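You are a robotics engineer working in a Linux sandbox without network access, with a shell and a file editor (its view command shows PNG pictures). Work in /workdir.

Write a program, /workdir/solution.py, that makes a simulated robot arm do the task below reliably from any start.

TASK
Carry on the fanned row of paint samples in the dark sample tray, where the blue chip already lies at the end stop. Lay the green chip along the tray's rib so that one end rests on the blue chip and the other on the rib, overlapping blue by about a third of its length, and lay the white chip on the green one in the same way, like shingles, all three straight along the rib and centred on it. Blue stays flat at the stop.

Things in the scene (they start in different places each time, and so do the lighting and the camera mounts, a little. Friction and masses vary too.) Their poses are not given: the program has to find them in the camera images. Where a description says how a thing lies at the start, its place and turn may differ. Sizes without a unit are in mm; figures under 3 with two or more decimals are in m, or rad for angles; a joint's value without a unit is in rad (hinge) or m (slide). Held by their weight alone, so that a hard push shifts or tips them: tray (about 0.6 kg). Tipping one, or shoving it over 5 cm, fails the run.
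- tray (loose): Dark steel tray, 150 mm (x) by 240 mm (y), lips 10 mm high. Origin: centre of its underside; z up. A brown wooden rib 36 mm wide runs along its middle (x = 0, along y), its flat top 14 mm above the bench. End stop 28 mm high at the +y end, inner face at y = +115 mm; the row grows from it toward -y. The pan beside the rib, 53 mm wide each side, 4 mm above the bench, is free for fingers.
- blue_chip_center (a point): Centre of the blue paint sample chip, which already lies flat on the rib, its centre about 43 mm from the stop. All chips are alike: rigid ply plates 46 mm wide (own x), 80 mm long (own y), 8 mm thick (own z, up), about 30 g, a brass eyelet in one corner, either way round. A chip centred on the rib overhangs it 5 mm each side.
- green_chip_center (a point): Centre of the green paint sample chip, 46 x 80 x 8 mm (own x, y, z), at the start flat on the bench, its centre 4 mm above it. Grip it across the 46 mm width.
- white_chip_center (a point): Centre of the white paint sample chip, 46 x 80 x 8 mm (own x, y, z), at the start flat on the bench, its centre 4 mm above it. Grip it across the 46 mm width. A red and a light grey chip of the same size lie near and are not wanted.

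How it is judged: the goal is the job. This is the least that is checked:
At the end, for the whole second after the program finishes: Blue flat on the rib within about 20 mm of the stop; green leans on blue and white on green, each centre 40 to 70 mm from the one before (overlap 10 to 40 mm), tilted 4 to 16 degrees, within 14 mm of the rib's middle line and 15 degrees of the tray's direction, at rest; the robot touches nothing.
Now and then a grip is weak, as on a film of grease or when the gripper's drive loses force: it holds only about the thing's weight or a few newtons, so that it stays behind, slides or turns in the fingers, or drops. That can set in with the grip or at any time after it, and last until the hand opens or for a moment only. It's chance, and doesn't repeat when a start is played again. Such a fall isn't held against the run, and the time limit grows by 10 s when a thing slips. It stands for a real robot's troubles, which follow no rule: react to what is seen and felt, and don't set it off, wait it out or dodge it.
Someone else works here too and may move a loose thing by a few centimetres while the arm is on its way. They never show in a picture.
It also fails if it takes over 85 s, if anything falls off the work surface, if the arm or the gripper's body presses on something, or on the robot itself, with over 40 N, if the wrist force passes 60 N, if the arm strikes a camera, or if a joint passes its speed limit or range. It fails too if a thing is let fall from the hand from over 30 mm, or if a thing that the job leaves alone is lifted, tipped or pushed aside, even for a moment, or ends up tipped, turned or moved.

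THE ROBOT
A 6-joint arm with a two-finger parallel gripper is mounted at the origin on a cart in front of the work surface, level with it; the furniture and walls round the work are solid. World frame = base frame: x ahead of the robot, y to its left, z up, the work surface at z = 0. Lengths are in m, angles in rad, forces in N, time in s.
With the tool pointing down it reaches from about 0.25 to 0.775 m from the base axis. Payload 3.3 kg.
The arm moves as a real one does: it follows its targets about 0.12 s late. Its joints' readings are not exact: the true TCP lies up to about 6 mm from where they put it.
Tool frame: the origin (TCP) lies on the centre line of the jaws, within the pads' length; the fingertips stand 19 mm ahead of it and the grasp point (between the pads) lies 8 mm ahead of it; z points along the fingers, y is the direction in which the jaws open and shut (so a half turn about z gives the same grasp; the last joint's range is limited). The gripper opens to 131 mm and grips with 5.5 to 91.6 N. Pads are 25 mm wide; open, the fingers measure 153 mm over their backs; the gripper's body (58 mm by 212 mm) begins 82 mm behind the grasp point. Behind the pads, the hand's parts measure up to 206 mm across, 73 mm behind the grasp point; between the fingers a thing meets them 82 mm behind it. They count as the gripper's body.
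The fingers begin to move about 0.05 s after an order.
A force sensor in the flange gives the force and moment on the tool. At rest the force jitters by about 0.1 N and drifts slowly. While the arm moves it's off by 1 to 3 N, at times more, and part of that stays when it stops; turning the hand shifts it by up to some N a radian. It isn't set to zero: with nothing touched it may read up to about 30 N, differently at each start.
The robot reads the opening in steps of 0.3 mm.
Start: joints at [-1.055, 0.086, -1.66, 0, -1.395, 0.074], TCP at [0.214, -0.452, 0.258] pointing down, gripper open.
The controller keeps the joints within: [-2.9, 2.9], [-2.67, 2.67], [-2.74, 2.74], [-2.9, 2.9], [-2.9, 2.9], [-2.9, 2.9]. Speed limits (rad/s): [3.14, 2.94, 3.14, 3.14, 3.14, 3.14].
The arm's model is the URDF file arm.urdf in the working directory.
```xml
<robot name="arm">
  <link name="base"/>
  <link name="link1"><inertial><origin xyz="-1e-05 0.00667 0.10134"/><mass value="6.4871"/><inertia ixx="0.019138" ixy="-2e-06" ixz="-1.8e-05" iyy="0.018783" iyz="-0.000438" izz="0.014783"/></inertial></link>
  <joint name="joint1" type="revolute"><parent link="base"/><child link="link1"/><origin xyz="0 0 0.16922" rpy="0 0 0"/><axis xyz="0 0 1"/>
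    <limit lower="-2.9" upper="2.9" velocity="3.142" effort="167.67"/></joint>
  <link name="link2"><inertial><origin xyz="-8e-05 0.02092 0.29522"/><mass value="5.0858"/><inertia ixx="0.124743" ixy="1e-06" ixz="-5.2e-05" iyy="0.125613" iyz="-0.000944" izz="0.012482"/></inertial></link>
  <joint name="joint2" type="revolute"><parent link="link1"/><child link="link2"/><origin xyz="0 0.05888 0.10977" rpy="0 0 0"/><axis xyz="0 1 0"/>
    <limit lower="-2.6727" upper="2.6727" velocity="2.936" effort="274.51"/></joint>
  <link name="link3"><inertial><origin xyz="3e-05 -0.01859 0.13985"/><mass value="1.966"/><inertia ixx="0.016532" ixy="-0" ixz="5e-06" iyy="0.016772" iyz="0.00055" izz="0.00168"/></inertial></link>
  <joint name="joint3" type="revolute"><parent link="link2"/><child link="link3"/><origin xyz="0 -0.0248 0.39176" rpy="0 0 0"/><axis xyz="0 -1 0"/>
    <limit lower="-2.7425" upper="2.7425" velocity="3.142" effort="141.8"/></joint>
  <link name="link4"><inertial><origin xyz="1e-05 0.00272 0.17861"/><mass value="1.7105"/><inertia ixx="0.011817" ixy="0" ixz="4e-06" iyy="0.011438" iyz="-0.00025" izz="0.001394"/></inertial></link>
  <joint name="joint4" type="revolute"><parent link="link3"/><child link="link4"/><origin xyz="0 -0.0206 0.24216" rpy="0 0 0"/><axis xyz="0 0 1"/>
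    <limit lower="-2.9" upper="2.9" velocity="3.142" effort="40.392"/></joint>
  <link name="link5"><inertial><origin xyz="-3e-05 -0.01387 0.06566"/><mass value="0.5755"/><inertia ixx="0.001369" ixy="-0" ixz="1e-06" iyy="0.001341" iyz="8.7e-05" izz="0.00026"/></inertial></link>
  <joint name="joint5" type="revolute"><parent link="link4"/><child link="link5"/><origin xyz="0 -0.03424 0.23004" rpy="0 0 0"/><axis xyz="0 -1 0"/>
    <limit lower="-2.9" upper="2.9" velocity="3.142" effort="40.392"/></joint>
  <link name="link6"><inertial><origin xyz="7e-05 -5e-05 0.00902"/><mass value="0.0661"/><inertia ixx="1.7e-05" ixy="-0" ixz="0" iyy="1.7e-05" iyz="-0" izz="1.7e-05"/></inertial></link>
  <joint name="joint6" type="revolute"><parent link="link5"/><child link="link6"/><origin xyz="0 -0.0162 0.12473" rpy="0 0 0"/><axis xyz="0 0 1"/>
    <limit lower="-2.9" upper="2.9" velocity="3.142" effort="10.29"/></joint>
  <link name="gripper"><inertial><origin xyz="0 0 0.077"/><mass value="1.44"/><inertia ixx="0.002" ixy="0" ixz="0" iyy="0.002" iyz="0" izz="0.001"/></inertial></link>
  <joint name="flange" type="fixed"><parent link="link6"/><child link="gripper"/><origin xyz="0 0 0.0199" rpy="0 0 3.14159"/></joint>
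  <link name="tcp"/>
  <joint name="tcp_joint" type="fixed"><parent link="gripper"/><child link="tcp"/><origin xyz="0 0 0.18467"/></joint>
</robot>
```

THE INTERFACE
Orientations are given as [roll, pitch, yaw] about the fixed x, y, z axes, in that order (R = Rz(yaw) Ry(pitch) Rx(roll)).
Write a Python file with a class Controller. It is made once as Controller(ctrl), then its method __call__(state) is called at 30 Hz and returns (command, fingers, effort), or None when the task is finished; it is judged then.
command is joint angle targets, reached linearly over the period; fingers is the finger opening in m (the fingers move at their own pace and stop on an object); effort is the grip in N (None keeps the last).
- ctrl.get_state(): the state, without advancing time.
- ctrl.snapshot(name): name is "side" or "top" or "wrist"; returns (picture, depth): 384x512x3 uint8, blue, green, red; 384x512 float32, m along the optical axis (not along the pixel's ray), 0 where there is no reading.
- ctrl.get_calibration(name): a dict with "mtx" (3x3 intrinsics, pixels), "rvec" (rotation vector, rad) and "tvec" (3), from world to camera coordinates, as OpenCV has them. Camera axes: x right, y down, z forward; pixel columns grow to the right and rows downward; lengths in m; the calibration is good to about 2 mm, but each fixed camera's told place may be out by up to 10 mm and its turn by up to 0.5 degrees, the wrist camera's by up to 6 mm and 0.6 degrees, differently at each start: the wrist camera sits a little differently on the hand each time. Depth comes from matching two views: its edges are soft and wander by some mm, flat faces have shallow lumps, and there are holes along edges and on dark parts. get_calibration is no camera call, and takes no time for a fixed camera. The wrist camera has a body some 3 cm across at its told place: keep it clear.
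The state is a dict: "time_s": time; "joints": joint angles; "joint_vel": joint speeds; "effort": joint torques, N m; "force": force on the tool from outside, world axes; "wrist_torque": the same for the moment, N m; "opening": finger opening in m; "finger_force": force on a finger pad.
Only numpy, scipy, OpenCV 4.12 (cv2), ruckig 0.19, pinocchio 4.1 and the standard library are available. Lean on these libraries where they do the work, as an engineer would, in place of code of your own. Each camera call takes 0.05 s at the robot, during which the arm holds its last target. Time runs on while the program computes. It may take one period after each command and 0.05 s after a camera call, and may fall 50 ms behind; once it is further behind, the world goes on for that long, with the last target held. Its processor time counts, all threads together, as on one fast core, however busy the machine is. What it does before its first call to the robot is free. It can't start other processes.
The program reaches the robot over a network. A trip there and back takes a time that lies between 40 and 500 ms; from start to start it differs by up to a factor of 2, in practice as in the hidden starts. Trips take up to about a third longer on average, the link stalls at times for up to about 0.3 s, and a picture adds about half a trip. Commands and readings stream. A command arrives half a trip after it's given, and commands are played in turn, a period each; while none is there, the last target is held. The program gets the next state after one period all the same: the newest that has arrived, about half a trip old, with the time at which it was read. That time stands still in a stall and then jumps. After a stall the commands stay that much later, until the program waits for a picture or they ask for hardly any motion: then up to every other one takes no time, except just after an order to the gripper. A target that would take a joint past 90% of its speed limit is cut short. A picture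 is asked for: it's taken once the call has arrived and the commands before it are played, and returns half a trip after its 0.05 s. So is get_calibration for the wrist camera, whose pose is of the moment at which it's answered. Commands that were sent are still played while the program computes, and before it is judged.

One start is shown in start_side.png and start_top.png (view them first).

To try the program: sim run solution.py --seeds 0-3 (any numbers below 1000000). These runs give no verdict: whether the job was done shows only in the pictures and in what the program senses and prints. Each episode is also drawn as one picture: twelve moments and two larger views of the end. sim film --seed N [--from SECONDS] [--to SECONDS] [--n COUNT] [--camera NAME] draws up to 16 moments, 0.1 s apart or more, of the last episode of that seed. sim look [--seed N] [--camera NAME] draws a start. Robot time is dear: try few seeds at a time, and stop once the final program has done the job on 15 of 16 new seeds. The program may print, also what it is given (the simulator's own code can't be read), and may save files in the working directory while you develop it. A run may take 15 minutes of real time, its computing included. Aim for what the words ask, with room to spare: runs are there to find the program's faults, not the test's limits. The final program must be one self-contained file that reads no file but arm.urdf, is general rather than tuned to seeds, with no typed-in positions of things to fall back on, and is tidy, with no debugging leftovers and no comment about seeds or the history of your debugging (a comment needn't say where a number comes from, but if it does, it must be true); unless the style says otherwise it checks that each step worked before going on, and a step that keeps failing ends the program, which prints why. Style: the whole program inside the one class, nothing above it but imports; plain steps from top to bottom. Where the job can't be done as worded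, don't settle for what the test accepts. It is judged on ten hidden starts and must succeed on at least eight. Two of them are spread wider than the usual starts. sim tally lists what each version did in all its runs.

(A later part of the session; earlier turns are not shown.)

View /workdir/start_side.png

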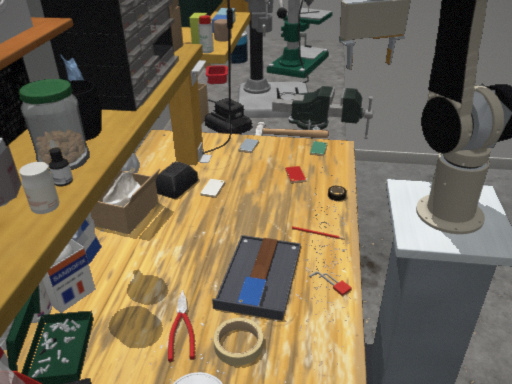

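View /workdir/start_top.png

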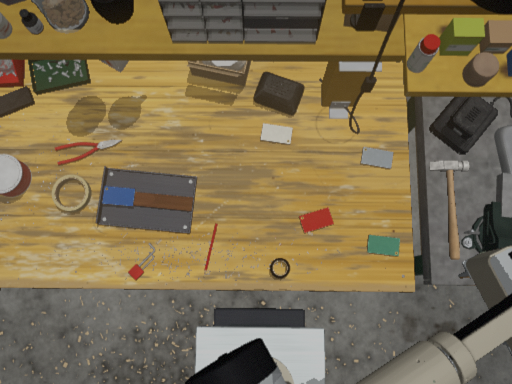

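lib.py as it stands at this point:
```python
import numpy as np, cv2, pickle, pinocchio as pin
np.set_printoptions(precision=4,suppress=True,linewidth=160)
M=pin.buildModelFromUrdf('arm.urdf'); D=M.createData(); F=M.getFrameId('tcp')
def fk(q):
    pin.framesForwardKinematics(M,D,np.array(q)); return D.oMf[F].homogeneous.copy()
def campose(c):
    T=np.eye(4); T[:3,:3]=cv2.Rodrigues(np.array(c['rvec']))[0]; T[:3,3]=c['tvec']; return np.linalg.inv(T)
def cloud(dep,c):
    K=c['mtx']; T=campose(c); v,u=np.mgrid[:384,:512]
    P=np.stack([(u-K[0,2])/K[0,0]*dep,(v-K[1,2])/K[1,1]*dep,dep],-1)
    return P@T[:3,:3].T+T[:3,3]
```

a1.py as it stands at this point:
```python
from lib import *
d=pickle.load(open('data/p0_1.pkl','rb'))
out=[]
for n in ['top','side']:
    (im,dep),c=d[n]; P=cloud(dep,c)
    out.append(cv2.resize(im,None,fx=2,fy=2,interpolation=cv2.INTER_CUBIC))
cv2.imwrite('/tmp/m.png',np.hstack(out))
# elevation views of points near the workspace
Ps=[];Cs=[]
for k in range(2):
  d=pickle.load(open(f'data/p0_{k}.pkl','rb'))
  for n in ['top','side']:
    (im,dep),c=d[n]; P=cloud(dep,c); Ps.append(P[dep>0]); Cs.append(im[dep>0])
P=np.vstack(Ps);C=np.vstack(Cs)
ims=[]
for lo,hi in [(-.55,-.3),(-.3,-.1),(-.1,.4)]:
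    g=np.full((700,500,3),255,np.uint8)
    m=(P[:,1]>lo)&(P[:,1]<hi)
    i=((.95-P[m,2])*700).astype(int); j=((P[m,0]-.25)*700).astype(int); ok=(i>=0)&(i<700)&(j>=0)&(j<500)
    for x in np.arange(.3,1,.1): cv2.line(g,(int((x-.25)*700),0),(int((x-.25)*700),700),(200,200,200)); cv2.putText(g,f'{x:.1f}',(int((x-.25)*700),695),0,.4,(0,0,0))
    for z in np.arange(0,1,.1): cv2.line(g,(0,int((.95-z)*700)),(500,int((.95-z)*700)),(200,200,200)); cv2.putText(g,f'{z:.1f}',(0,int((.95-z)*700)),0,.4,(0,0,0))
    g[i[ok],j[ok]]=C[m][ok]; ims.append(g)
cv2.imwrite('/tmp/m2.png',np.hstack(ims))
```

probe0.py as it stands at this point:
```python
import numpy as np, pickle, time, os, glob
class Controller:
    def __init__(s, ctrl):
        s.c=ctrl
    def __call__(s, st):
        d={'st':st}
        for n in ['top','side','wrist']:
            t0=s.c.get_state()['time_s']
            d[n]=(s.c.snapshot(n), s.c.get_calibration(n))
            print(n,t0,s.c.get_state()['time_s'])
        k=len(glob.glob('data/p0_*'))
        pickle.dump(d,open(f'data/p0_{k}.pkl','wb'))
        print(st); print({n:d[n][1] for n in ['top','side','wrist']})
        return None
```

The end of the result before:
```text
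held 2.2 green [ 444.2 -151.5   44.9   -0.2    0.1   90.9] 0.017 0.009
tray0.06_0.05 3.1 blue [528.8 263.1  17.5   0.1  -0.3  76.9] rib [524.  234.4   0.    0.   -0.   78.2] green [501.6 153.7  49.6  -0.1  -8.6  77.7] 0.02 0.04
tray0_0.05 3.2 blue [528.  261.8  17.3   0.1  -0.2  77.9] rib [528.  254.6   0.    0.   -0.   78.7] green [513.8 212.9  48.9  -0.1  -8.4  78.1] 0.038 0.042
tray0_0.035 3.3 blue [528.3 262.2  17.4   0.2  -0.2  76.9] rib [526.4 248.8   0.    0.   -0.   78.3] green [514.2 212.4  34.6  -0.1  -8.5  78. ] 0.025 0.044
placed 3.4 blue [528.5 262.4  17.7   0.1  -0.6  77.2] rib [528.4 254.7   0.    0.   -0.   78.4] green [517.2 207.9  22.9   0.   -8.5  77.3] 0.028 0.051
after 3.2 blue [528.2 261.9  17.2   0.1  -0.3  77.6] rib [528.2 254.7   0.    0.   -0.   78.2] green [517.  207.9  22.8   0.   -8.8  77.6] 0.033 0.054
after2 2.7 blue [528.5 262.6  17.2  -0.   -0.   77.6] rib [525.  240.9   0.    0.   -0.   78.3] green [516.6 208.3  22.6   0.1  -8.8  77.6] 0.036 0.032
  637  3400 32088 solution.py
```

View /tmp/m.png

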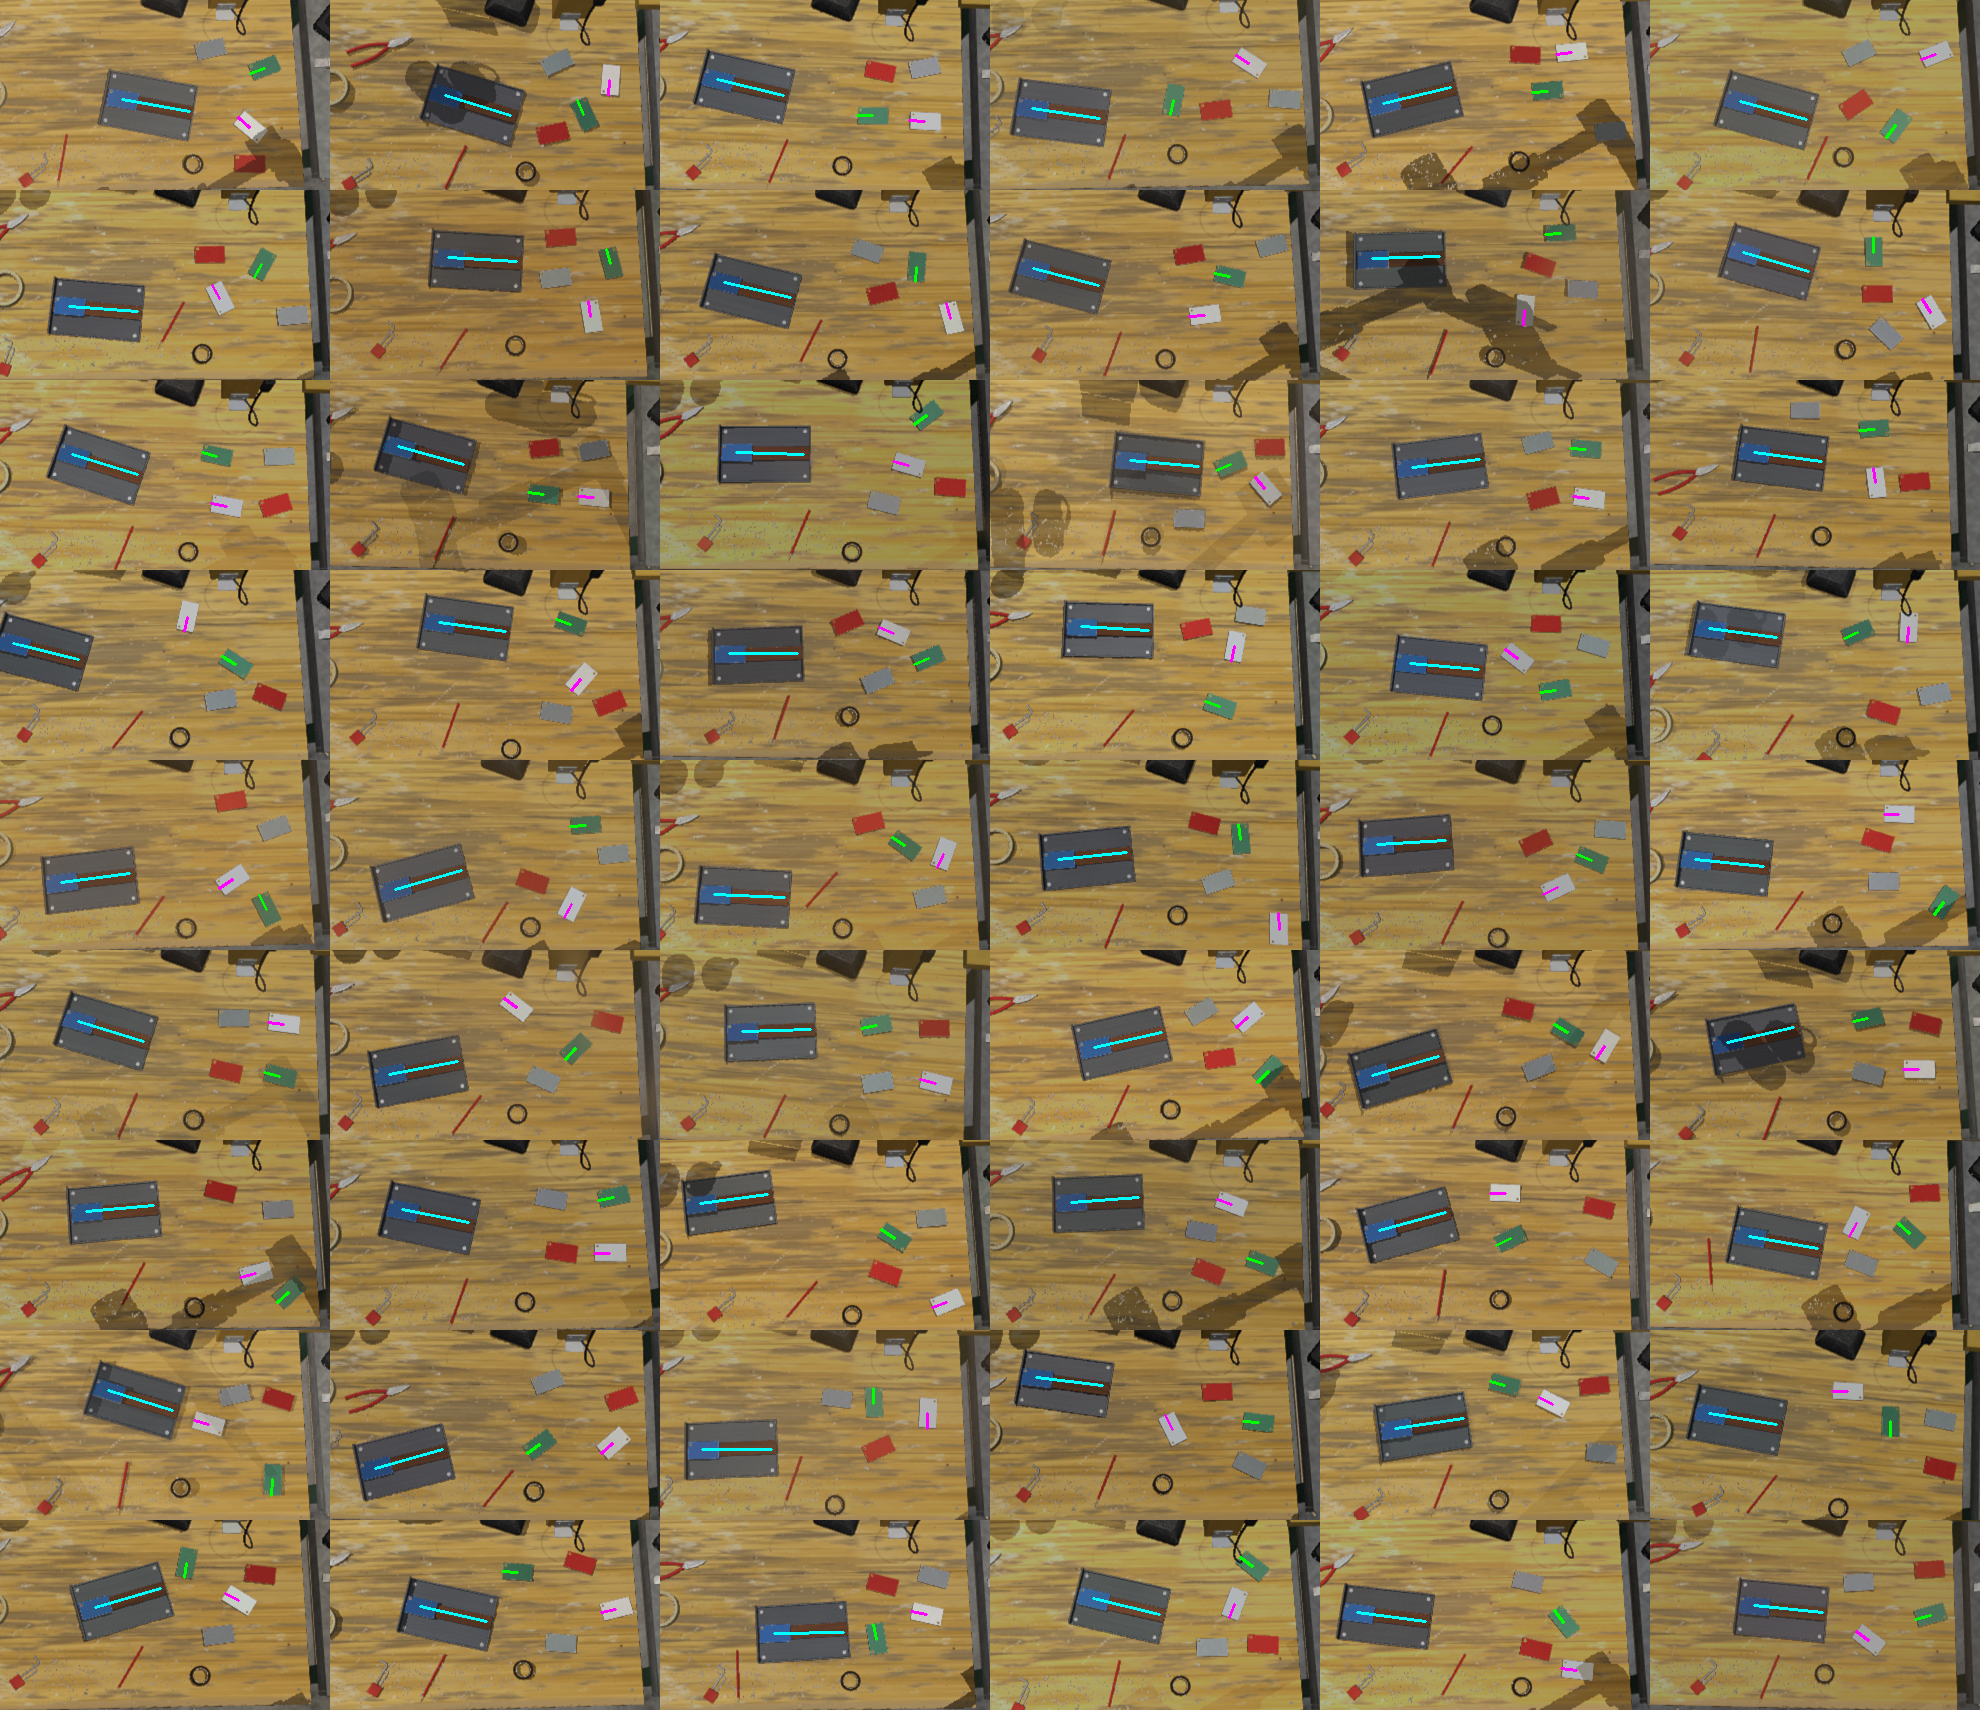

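```bash
cd /workdir; cat > wrap.txt <<'E'


Base = Controller
import pickle, glob, time, os
class Controller(Base):
    HOOK = None
    def __init__(s, ctrl):
        s.shots=[]; s.log=[]; s.tag=''; s.notes=[]
        snap=ctrl.snapshot
        class Tap:
            get_state=staticmethod(ctrl.get_state); get_calibration=staticmethod(ctrl.get_calibration)
            @staticmethod
            def snapshot(n):
                r=snap(n); s.shots.append(dict(cam=n,im=r[0],dep=r[1],st=ctrl.get_state(),tag=s.tag)); return r
        s.cal={n:ctrl.get_calibration(n) for n in('top','wrist')}
        super().__init__(Tap)
    def f(s,T):
        r=pin.rpy.matrixToRpy(T[:3,:3]); return '['+' '.join(f'{v:.1f}' for v in np.r_[T[:3,3]*1e3,np.degrees(r)])+']'
    def say(s,*a): print(f"{s.state['time_s']:5.1f}",*a)
    def __call__(s,st):
        r=super().__call__(st)
        s.log.append((s.tag,st,s.target.copy(),s.fingers))
        if r is None:
            k=f"data/run_{int(time.time())%100000}_{int(abs(s.cal['top']['tvec'][2])*1e6)%1000}.pkl"; print(k)
            pickle.dump((s.shots,s.log,s.cal,s.wrist_mount),open(k,'wb'))
        return r
    def calibrate_wrist_camera(s):
        m=s.wrist_mount.copy(); super().calibrate_wrist_camera(); s.say('mount',((s.wrist_mount-m)[:3,3]*1e3).round(1))
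    def pick(s,c):
        s.tag='pick '+c; s.say('pick',c,s.f(s.last_seen[c])); yield from super().pick(c)
    def plan_grip(s,v,c):
        g=super().plan_grip(v,c); s.say(' seen',s.f(c),'grip',s.f(g.pose),round(g.opening,3)); return g
    def carry_to_tray(s,c,u):
        s.tag='carry '+c; yield from super().carry_to_tray(c,u)
    def lay(s,c,u):
        s.tag='lay '+c; yield from super().lay(c,u)
    def chip_in_hand(s,v,c):
        h=super().chip_in_hand(v,c); s.say(' held',s.f(h),round(s.state['finger_force'],1)); return h
    def contrast(s,v,c):
        r=super().contrast(v,c); s.notes.append(f'{v.name[0]}{r:.2f}'); return r
    def lower(s,g):
        r=yield from super().lower(g); s.say(' lowered',r,s.f(np.linalg.inv(g)@s.hand()),'F',round(s.contact_force(),1)); return r
    def check_shingle(s,c,u):
        s.tag='check '+c
        try: yield from super().check_shingle(c,u)
        finally:
            I=np.linalg.inv(s.rib); s.say('RESULT',c,s.f(I@s.last_seen[c]),u,s.f(I@s.last_seen[u]),'spacing',round(1e3*((I@s.last_seen[u])-(I@s.last_seen[c]))[0,3],1),'rib',s.f(s.rib),*s.notes); s.notes=[]
E
cat > sheet.py <<'E'
import sys,pickle,cv2,numpy as np
S=pickle.load(open(sys.argv[1],'rb'))[0]
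a=[cv2.putText(s['im'][:300].copy(),f"{s['st']['time_s']:.1f} {s['tag']}",(5,293),0,.6,(255,255,255),2) for s in S]
while len(a)%4: a.append(a[0]*0)
cv2.imwrite('/tmp/m.png',cv2.resize(np.vstack([np.hstack(a[i:i+4]) for i in range(0,len(a),4)]),None,fx=.8,fy=.8,interpolation=cv2.INTER_AREA))
E
cat solution.py wrap.txt > dev.py; sim run dev.py --seeds 20; sim run dev.py --seeds 37
```

```text
seed 20: stopped at 4.50 s: the arm or the gripper's body pressed on something with over 40 N (gripper body/arm wrist3 on wall_shelves_c4) (4.5 s, 0.07 s of it while the program computed)
  peaks (forces smoothed over 0.04 s; joint_speed as a share of its limit): {'wrist_N': 61.35, 'joint_speed': 0.38}; upsets: ['green_chip was moved 26 mm at 3.0 s']
  printed:
      0.6 mount [ 0.4  1.4 -2. ]
      0.9 pick green [628.9 -243.7 0.0 0.0 -0.0 91.4]
seed 20 drawn, picture: /workdir/pics/film_4_20.png
1 run
seed 37: ran (38.21 s, 0.23 s of it while the program computed)
  peaks (forces smoothed over 0.04 s; joint_speed as a share of its limit): {'wrist_N': 3.17, 'joint_speed': 0.26}
  printed:
      0.4 mount [ 2.1 -0.4  4.8]
      0.6 pick green [561.2 -230.9 0.0 0.0 -0.0 4.4]
      3.3  seen [554.8 -237.4 2.5 -0.4 -0.8 4.3] grip [0.0 0.0 2.0 0.0 -0.0 0.0] 0.06
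      7.7  lowered True [0.1 -0.1 0.4 -0.0 -0.0 -0.0] F 0.8
      9.3  held [-0.3 0.3 -2.3 0.0 0.0 -0.8] 20.0
     13.3  held [-0.1 0.4 -2.2 -0.0 0.0 -1.1] 20.0
     14.8  held [-0.3 0.4 -2.2 -0.1 -0.0 -0.2] 20.0
     16.3  lowered True [-0.1 0.0 0.1 0.0 0.0 -0.0] F 0.8
     18.4 RESULT green [-29.5 0.1 22.2 -0.8 -9.6 -0.1] blue [23.6 1.4 16.8 -0.5 -0.6 0.2] spacing 53.1 rib [492.3 219.4 0.0 0.0 -0.0 96.0] t0.82 t1.05
     18.4 pick white [326.1 -329.2 0.0 0.0 -0.0 1.3]
     22.0  seen [319.2 -331.0 1.7 -0.4 -0.9 -1.4] grip [0.0 0.0 2.0 0.0 -0.0 0.0] 0.06
     26.0  lowered True [0.3 -0.2 0.2 -0.0 -0.0 0.0] F 1.0
     27.6  held [-0.1 0.4 -2.0 0.0 -0.0 -0.1] 9.9
     31.4  held [-0.0 0.5 -2.0 0.1 -0.1 -0.2] 9.9
     33.1  held [-0.2 0.4 -2.0 0.0 0.0 -0.1] 9.9
     34.7  lowered True [0.0 0.0 0.2 0.0 0.0 -0.0] F 0.4
     36.8 RESULT white [-50.1 -0.2 22.1 -0.7 -9.3 0.2] green [4.5 -0.2 23.0 -0.7 -9.5 -0.3] spacing 54.6 rib [496.0 186.7 0.0 0.0 -0.0 96.1] w1.10 w1.38 w1.27 w2.33 w2.25 w2.75
    The row is laid.
    data/run_15958_786.pkl
seed 37 drawn, picture: /workdir/pics/film_5_37.png
1 run
```

```bash
cd /workdir; python3 sheet.py data/run_15958_786.pkl; sim film --seed 20 --from 2 --to 4.5 --n 8 --camera top; sim film --seed 20 --from 2 --to 4.5 --n 8 --camera side
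```

View /workdir/pics/film_4_20.png

View /tmp/m.png

```text
picture: /workdir/pics/part_0_20.png
picture: /workdir/pics/part_1_20.png
```

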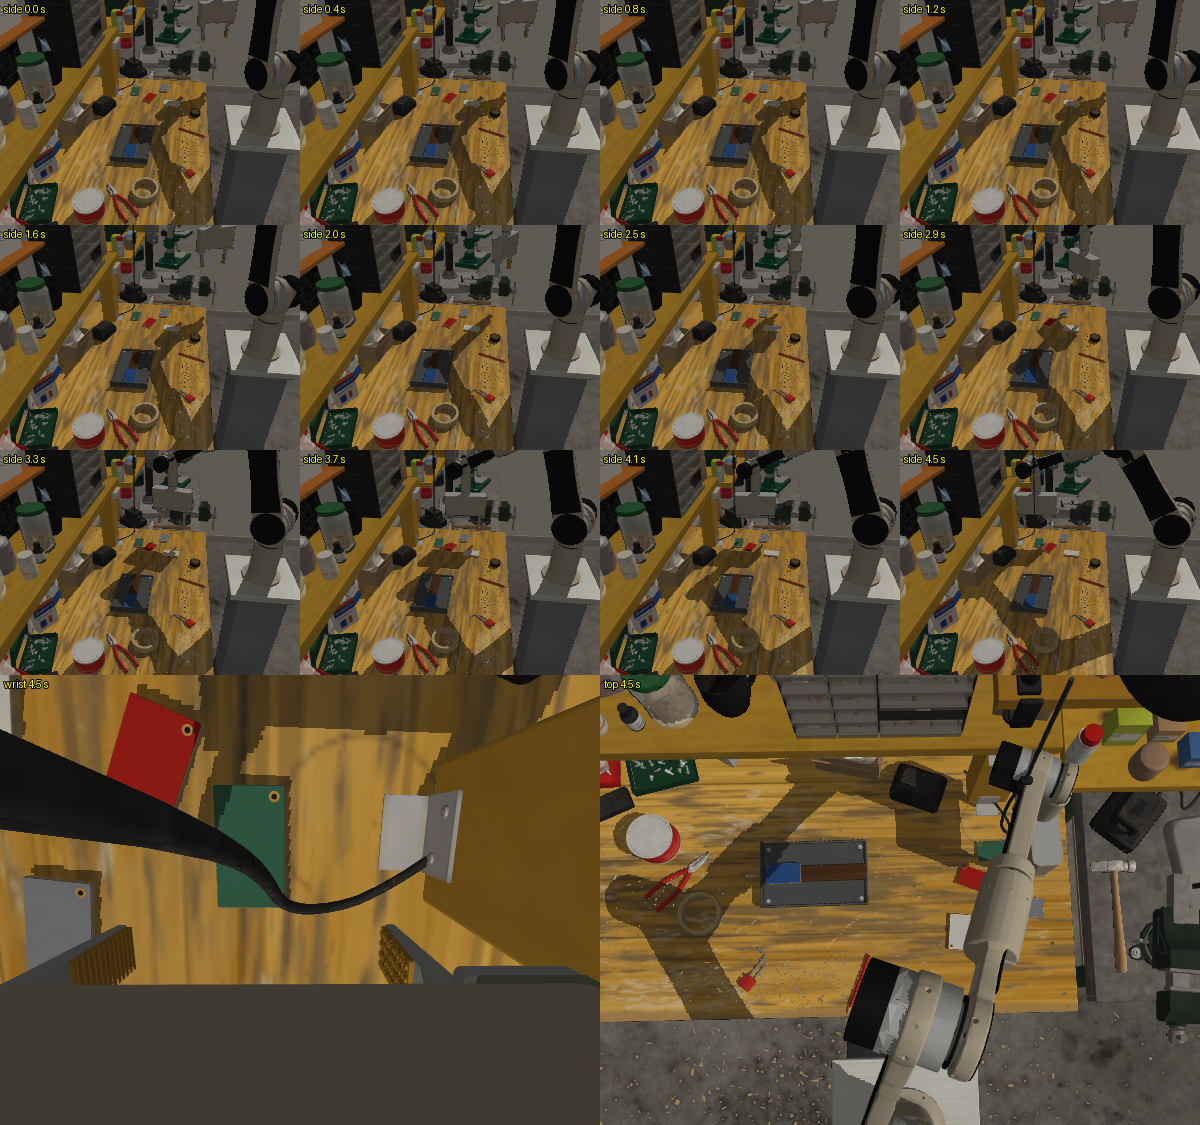

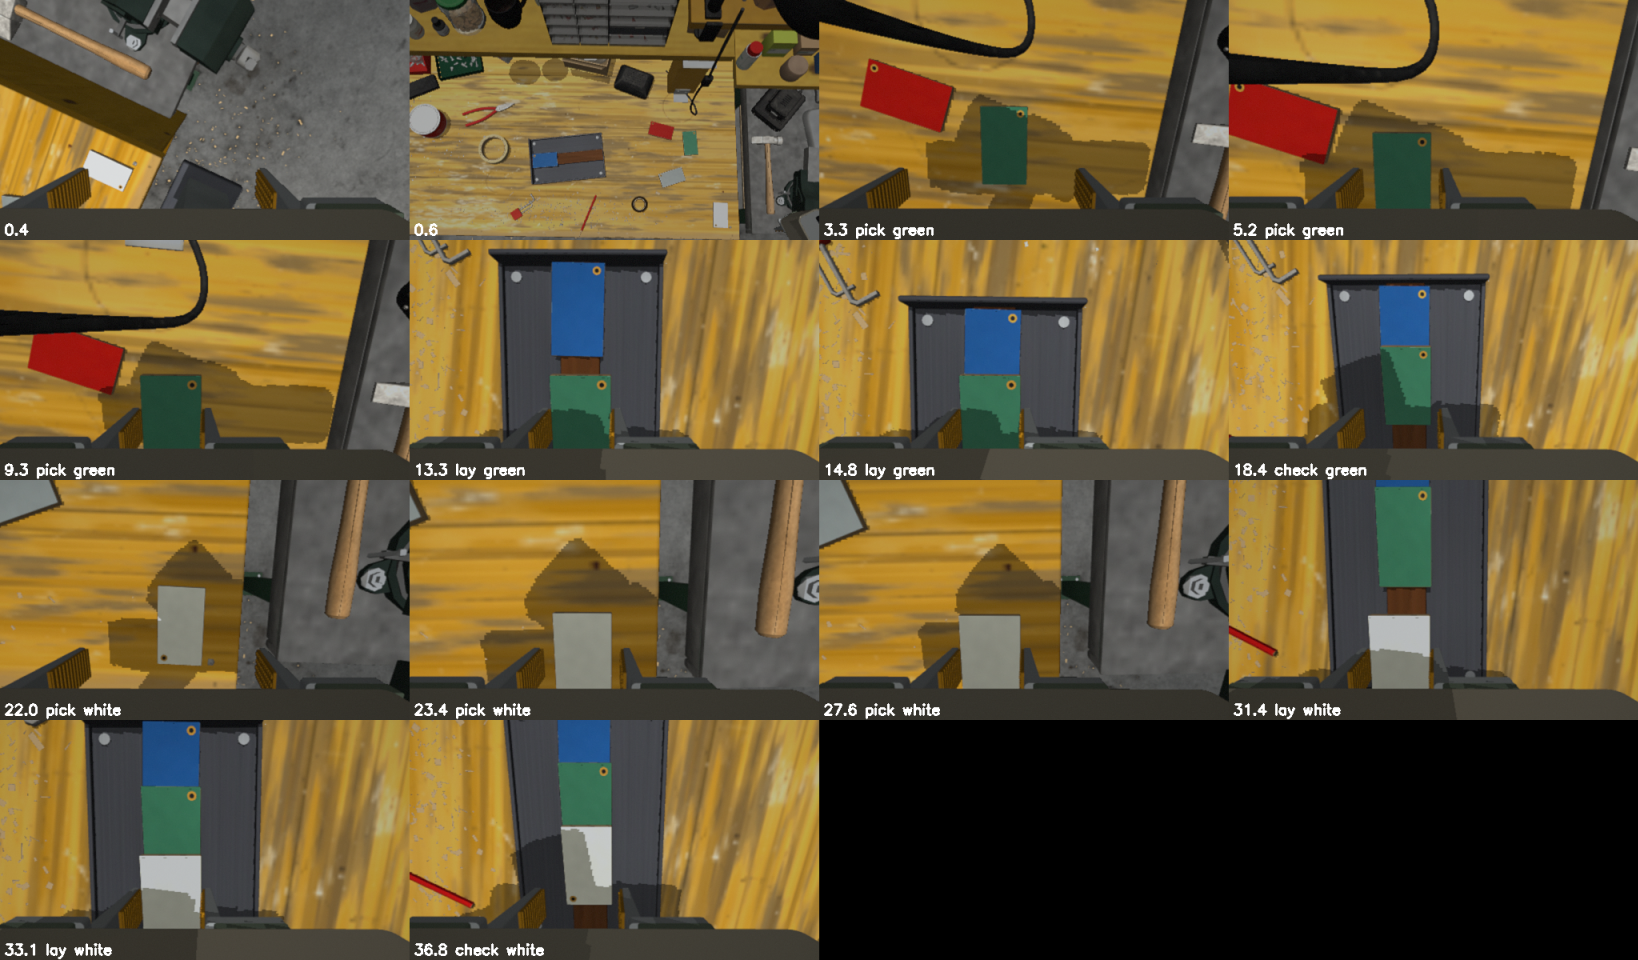

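```bash
cd /workdir; cat > a5.py <<'E'
from lib import *
sets=[]
for k in range(2):
    d=pickle.load(open(f'data/p0_{k}.pkl','rb'))
    for n in ['top','side']:
        (im,dep),c=d[n]; sets.append((n,cloud(dep,c)[dep>0],im[dep>0]))
S,L,cal,mount=pickle.load(open('data/run_15958_786.pkl','rb'))
TIP=np.diag([1.,-1,-1,1]); TIP[2,3]=.019
W=[];WC=[]
for s in S[2:5]:
    T=fk(s['st']['joints'])@TIP@mount; K=cal['wrist']['mtx']; v,u=np.mgrid[:384,:512]; dep=s['dep']
    P=np.stack([(u-K[0,2])/K[0,0]*dep,(v-K[1,2])/K[1,1]*dep,dep],-1)@T[:3,:3].T+T[:3,3]; m=(dep>0)&(v<200); W.append(P[m]); WC.append(s['im'][m])
sets.append(('wrist',np.vstack(W),np.vstack(WC)))
rows=[]
for sel in([0,2],[1,3],[4]):
  row=[]
  for lo,hi in[(.04,.1),(.1,.18),(.18,.26),(.26,.34),(.34,.55)]:
    g=np.full((400,400,3),255,np.uint8); sc=1000
    for x in np.arange(.5,.86,.05): cv2.line(g,(0,int((.88-x)*sc)),(400,int((.88-x)*sc)),(210,210,210)); cv2.putText(g,f'{x:.2f}',(0,int((.88-x)*sc)),0,.35,(0,0,200))
    for y in np.arange(-.4,0,.05): cv2.line(g,(int((-.02-y)*sc),0),(int((-.02-y)*sc),400),(210,210,210)); cv2.putText(g,f'{y:.2f}',(int((-.02-y)*sc)-15,395),0,.35,(0,0,200))
    for i in sel:
        n,P,C=sets[i]; m=(P[:,2]>lo)&(P[:,2]<hi); a=((.88-P[m,0])*sc).astype(int); b=((-.02-P[m,1])*sc).astype(int); ok=(a>=0)&(a<399)&(b>=0)&(b<399)
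        for da in(0,1):
            for db in (0,1): g[a[ok]+da,b[ok]+db]=C[m][ok]
    cv2.putText(g,f'{n} z {lo}-{hi}',(40,15),0,.5,(255,0,0)); cv2.rectangle(g,(0,0),(399,399),0); row.append(g)
  rows.append(np.hstack(row))
cv2.imwrite('/tmp/m.png',np.vstack(rows))
E
python3 a5.py
```

View /tmp/m.png

View /workdir/pics/part_1_20.png

View /workdir/pics/part_0_20.png

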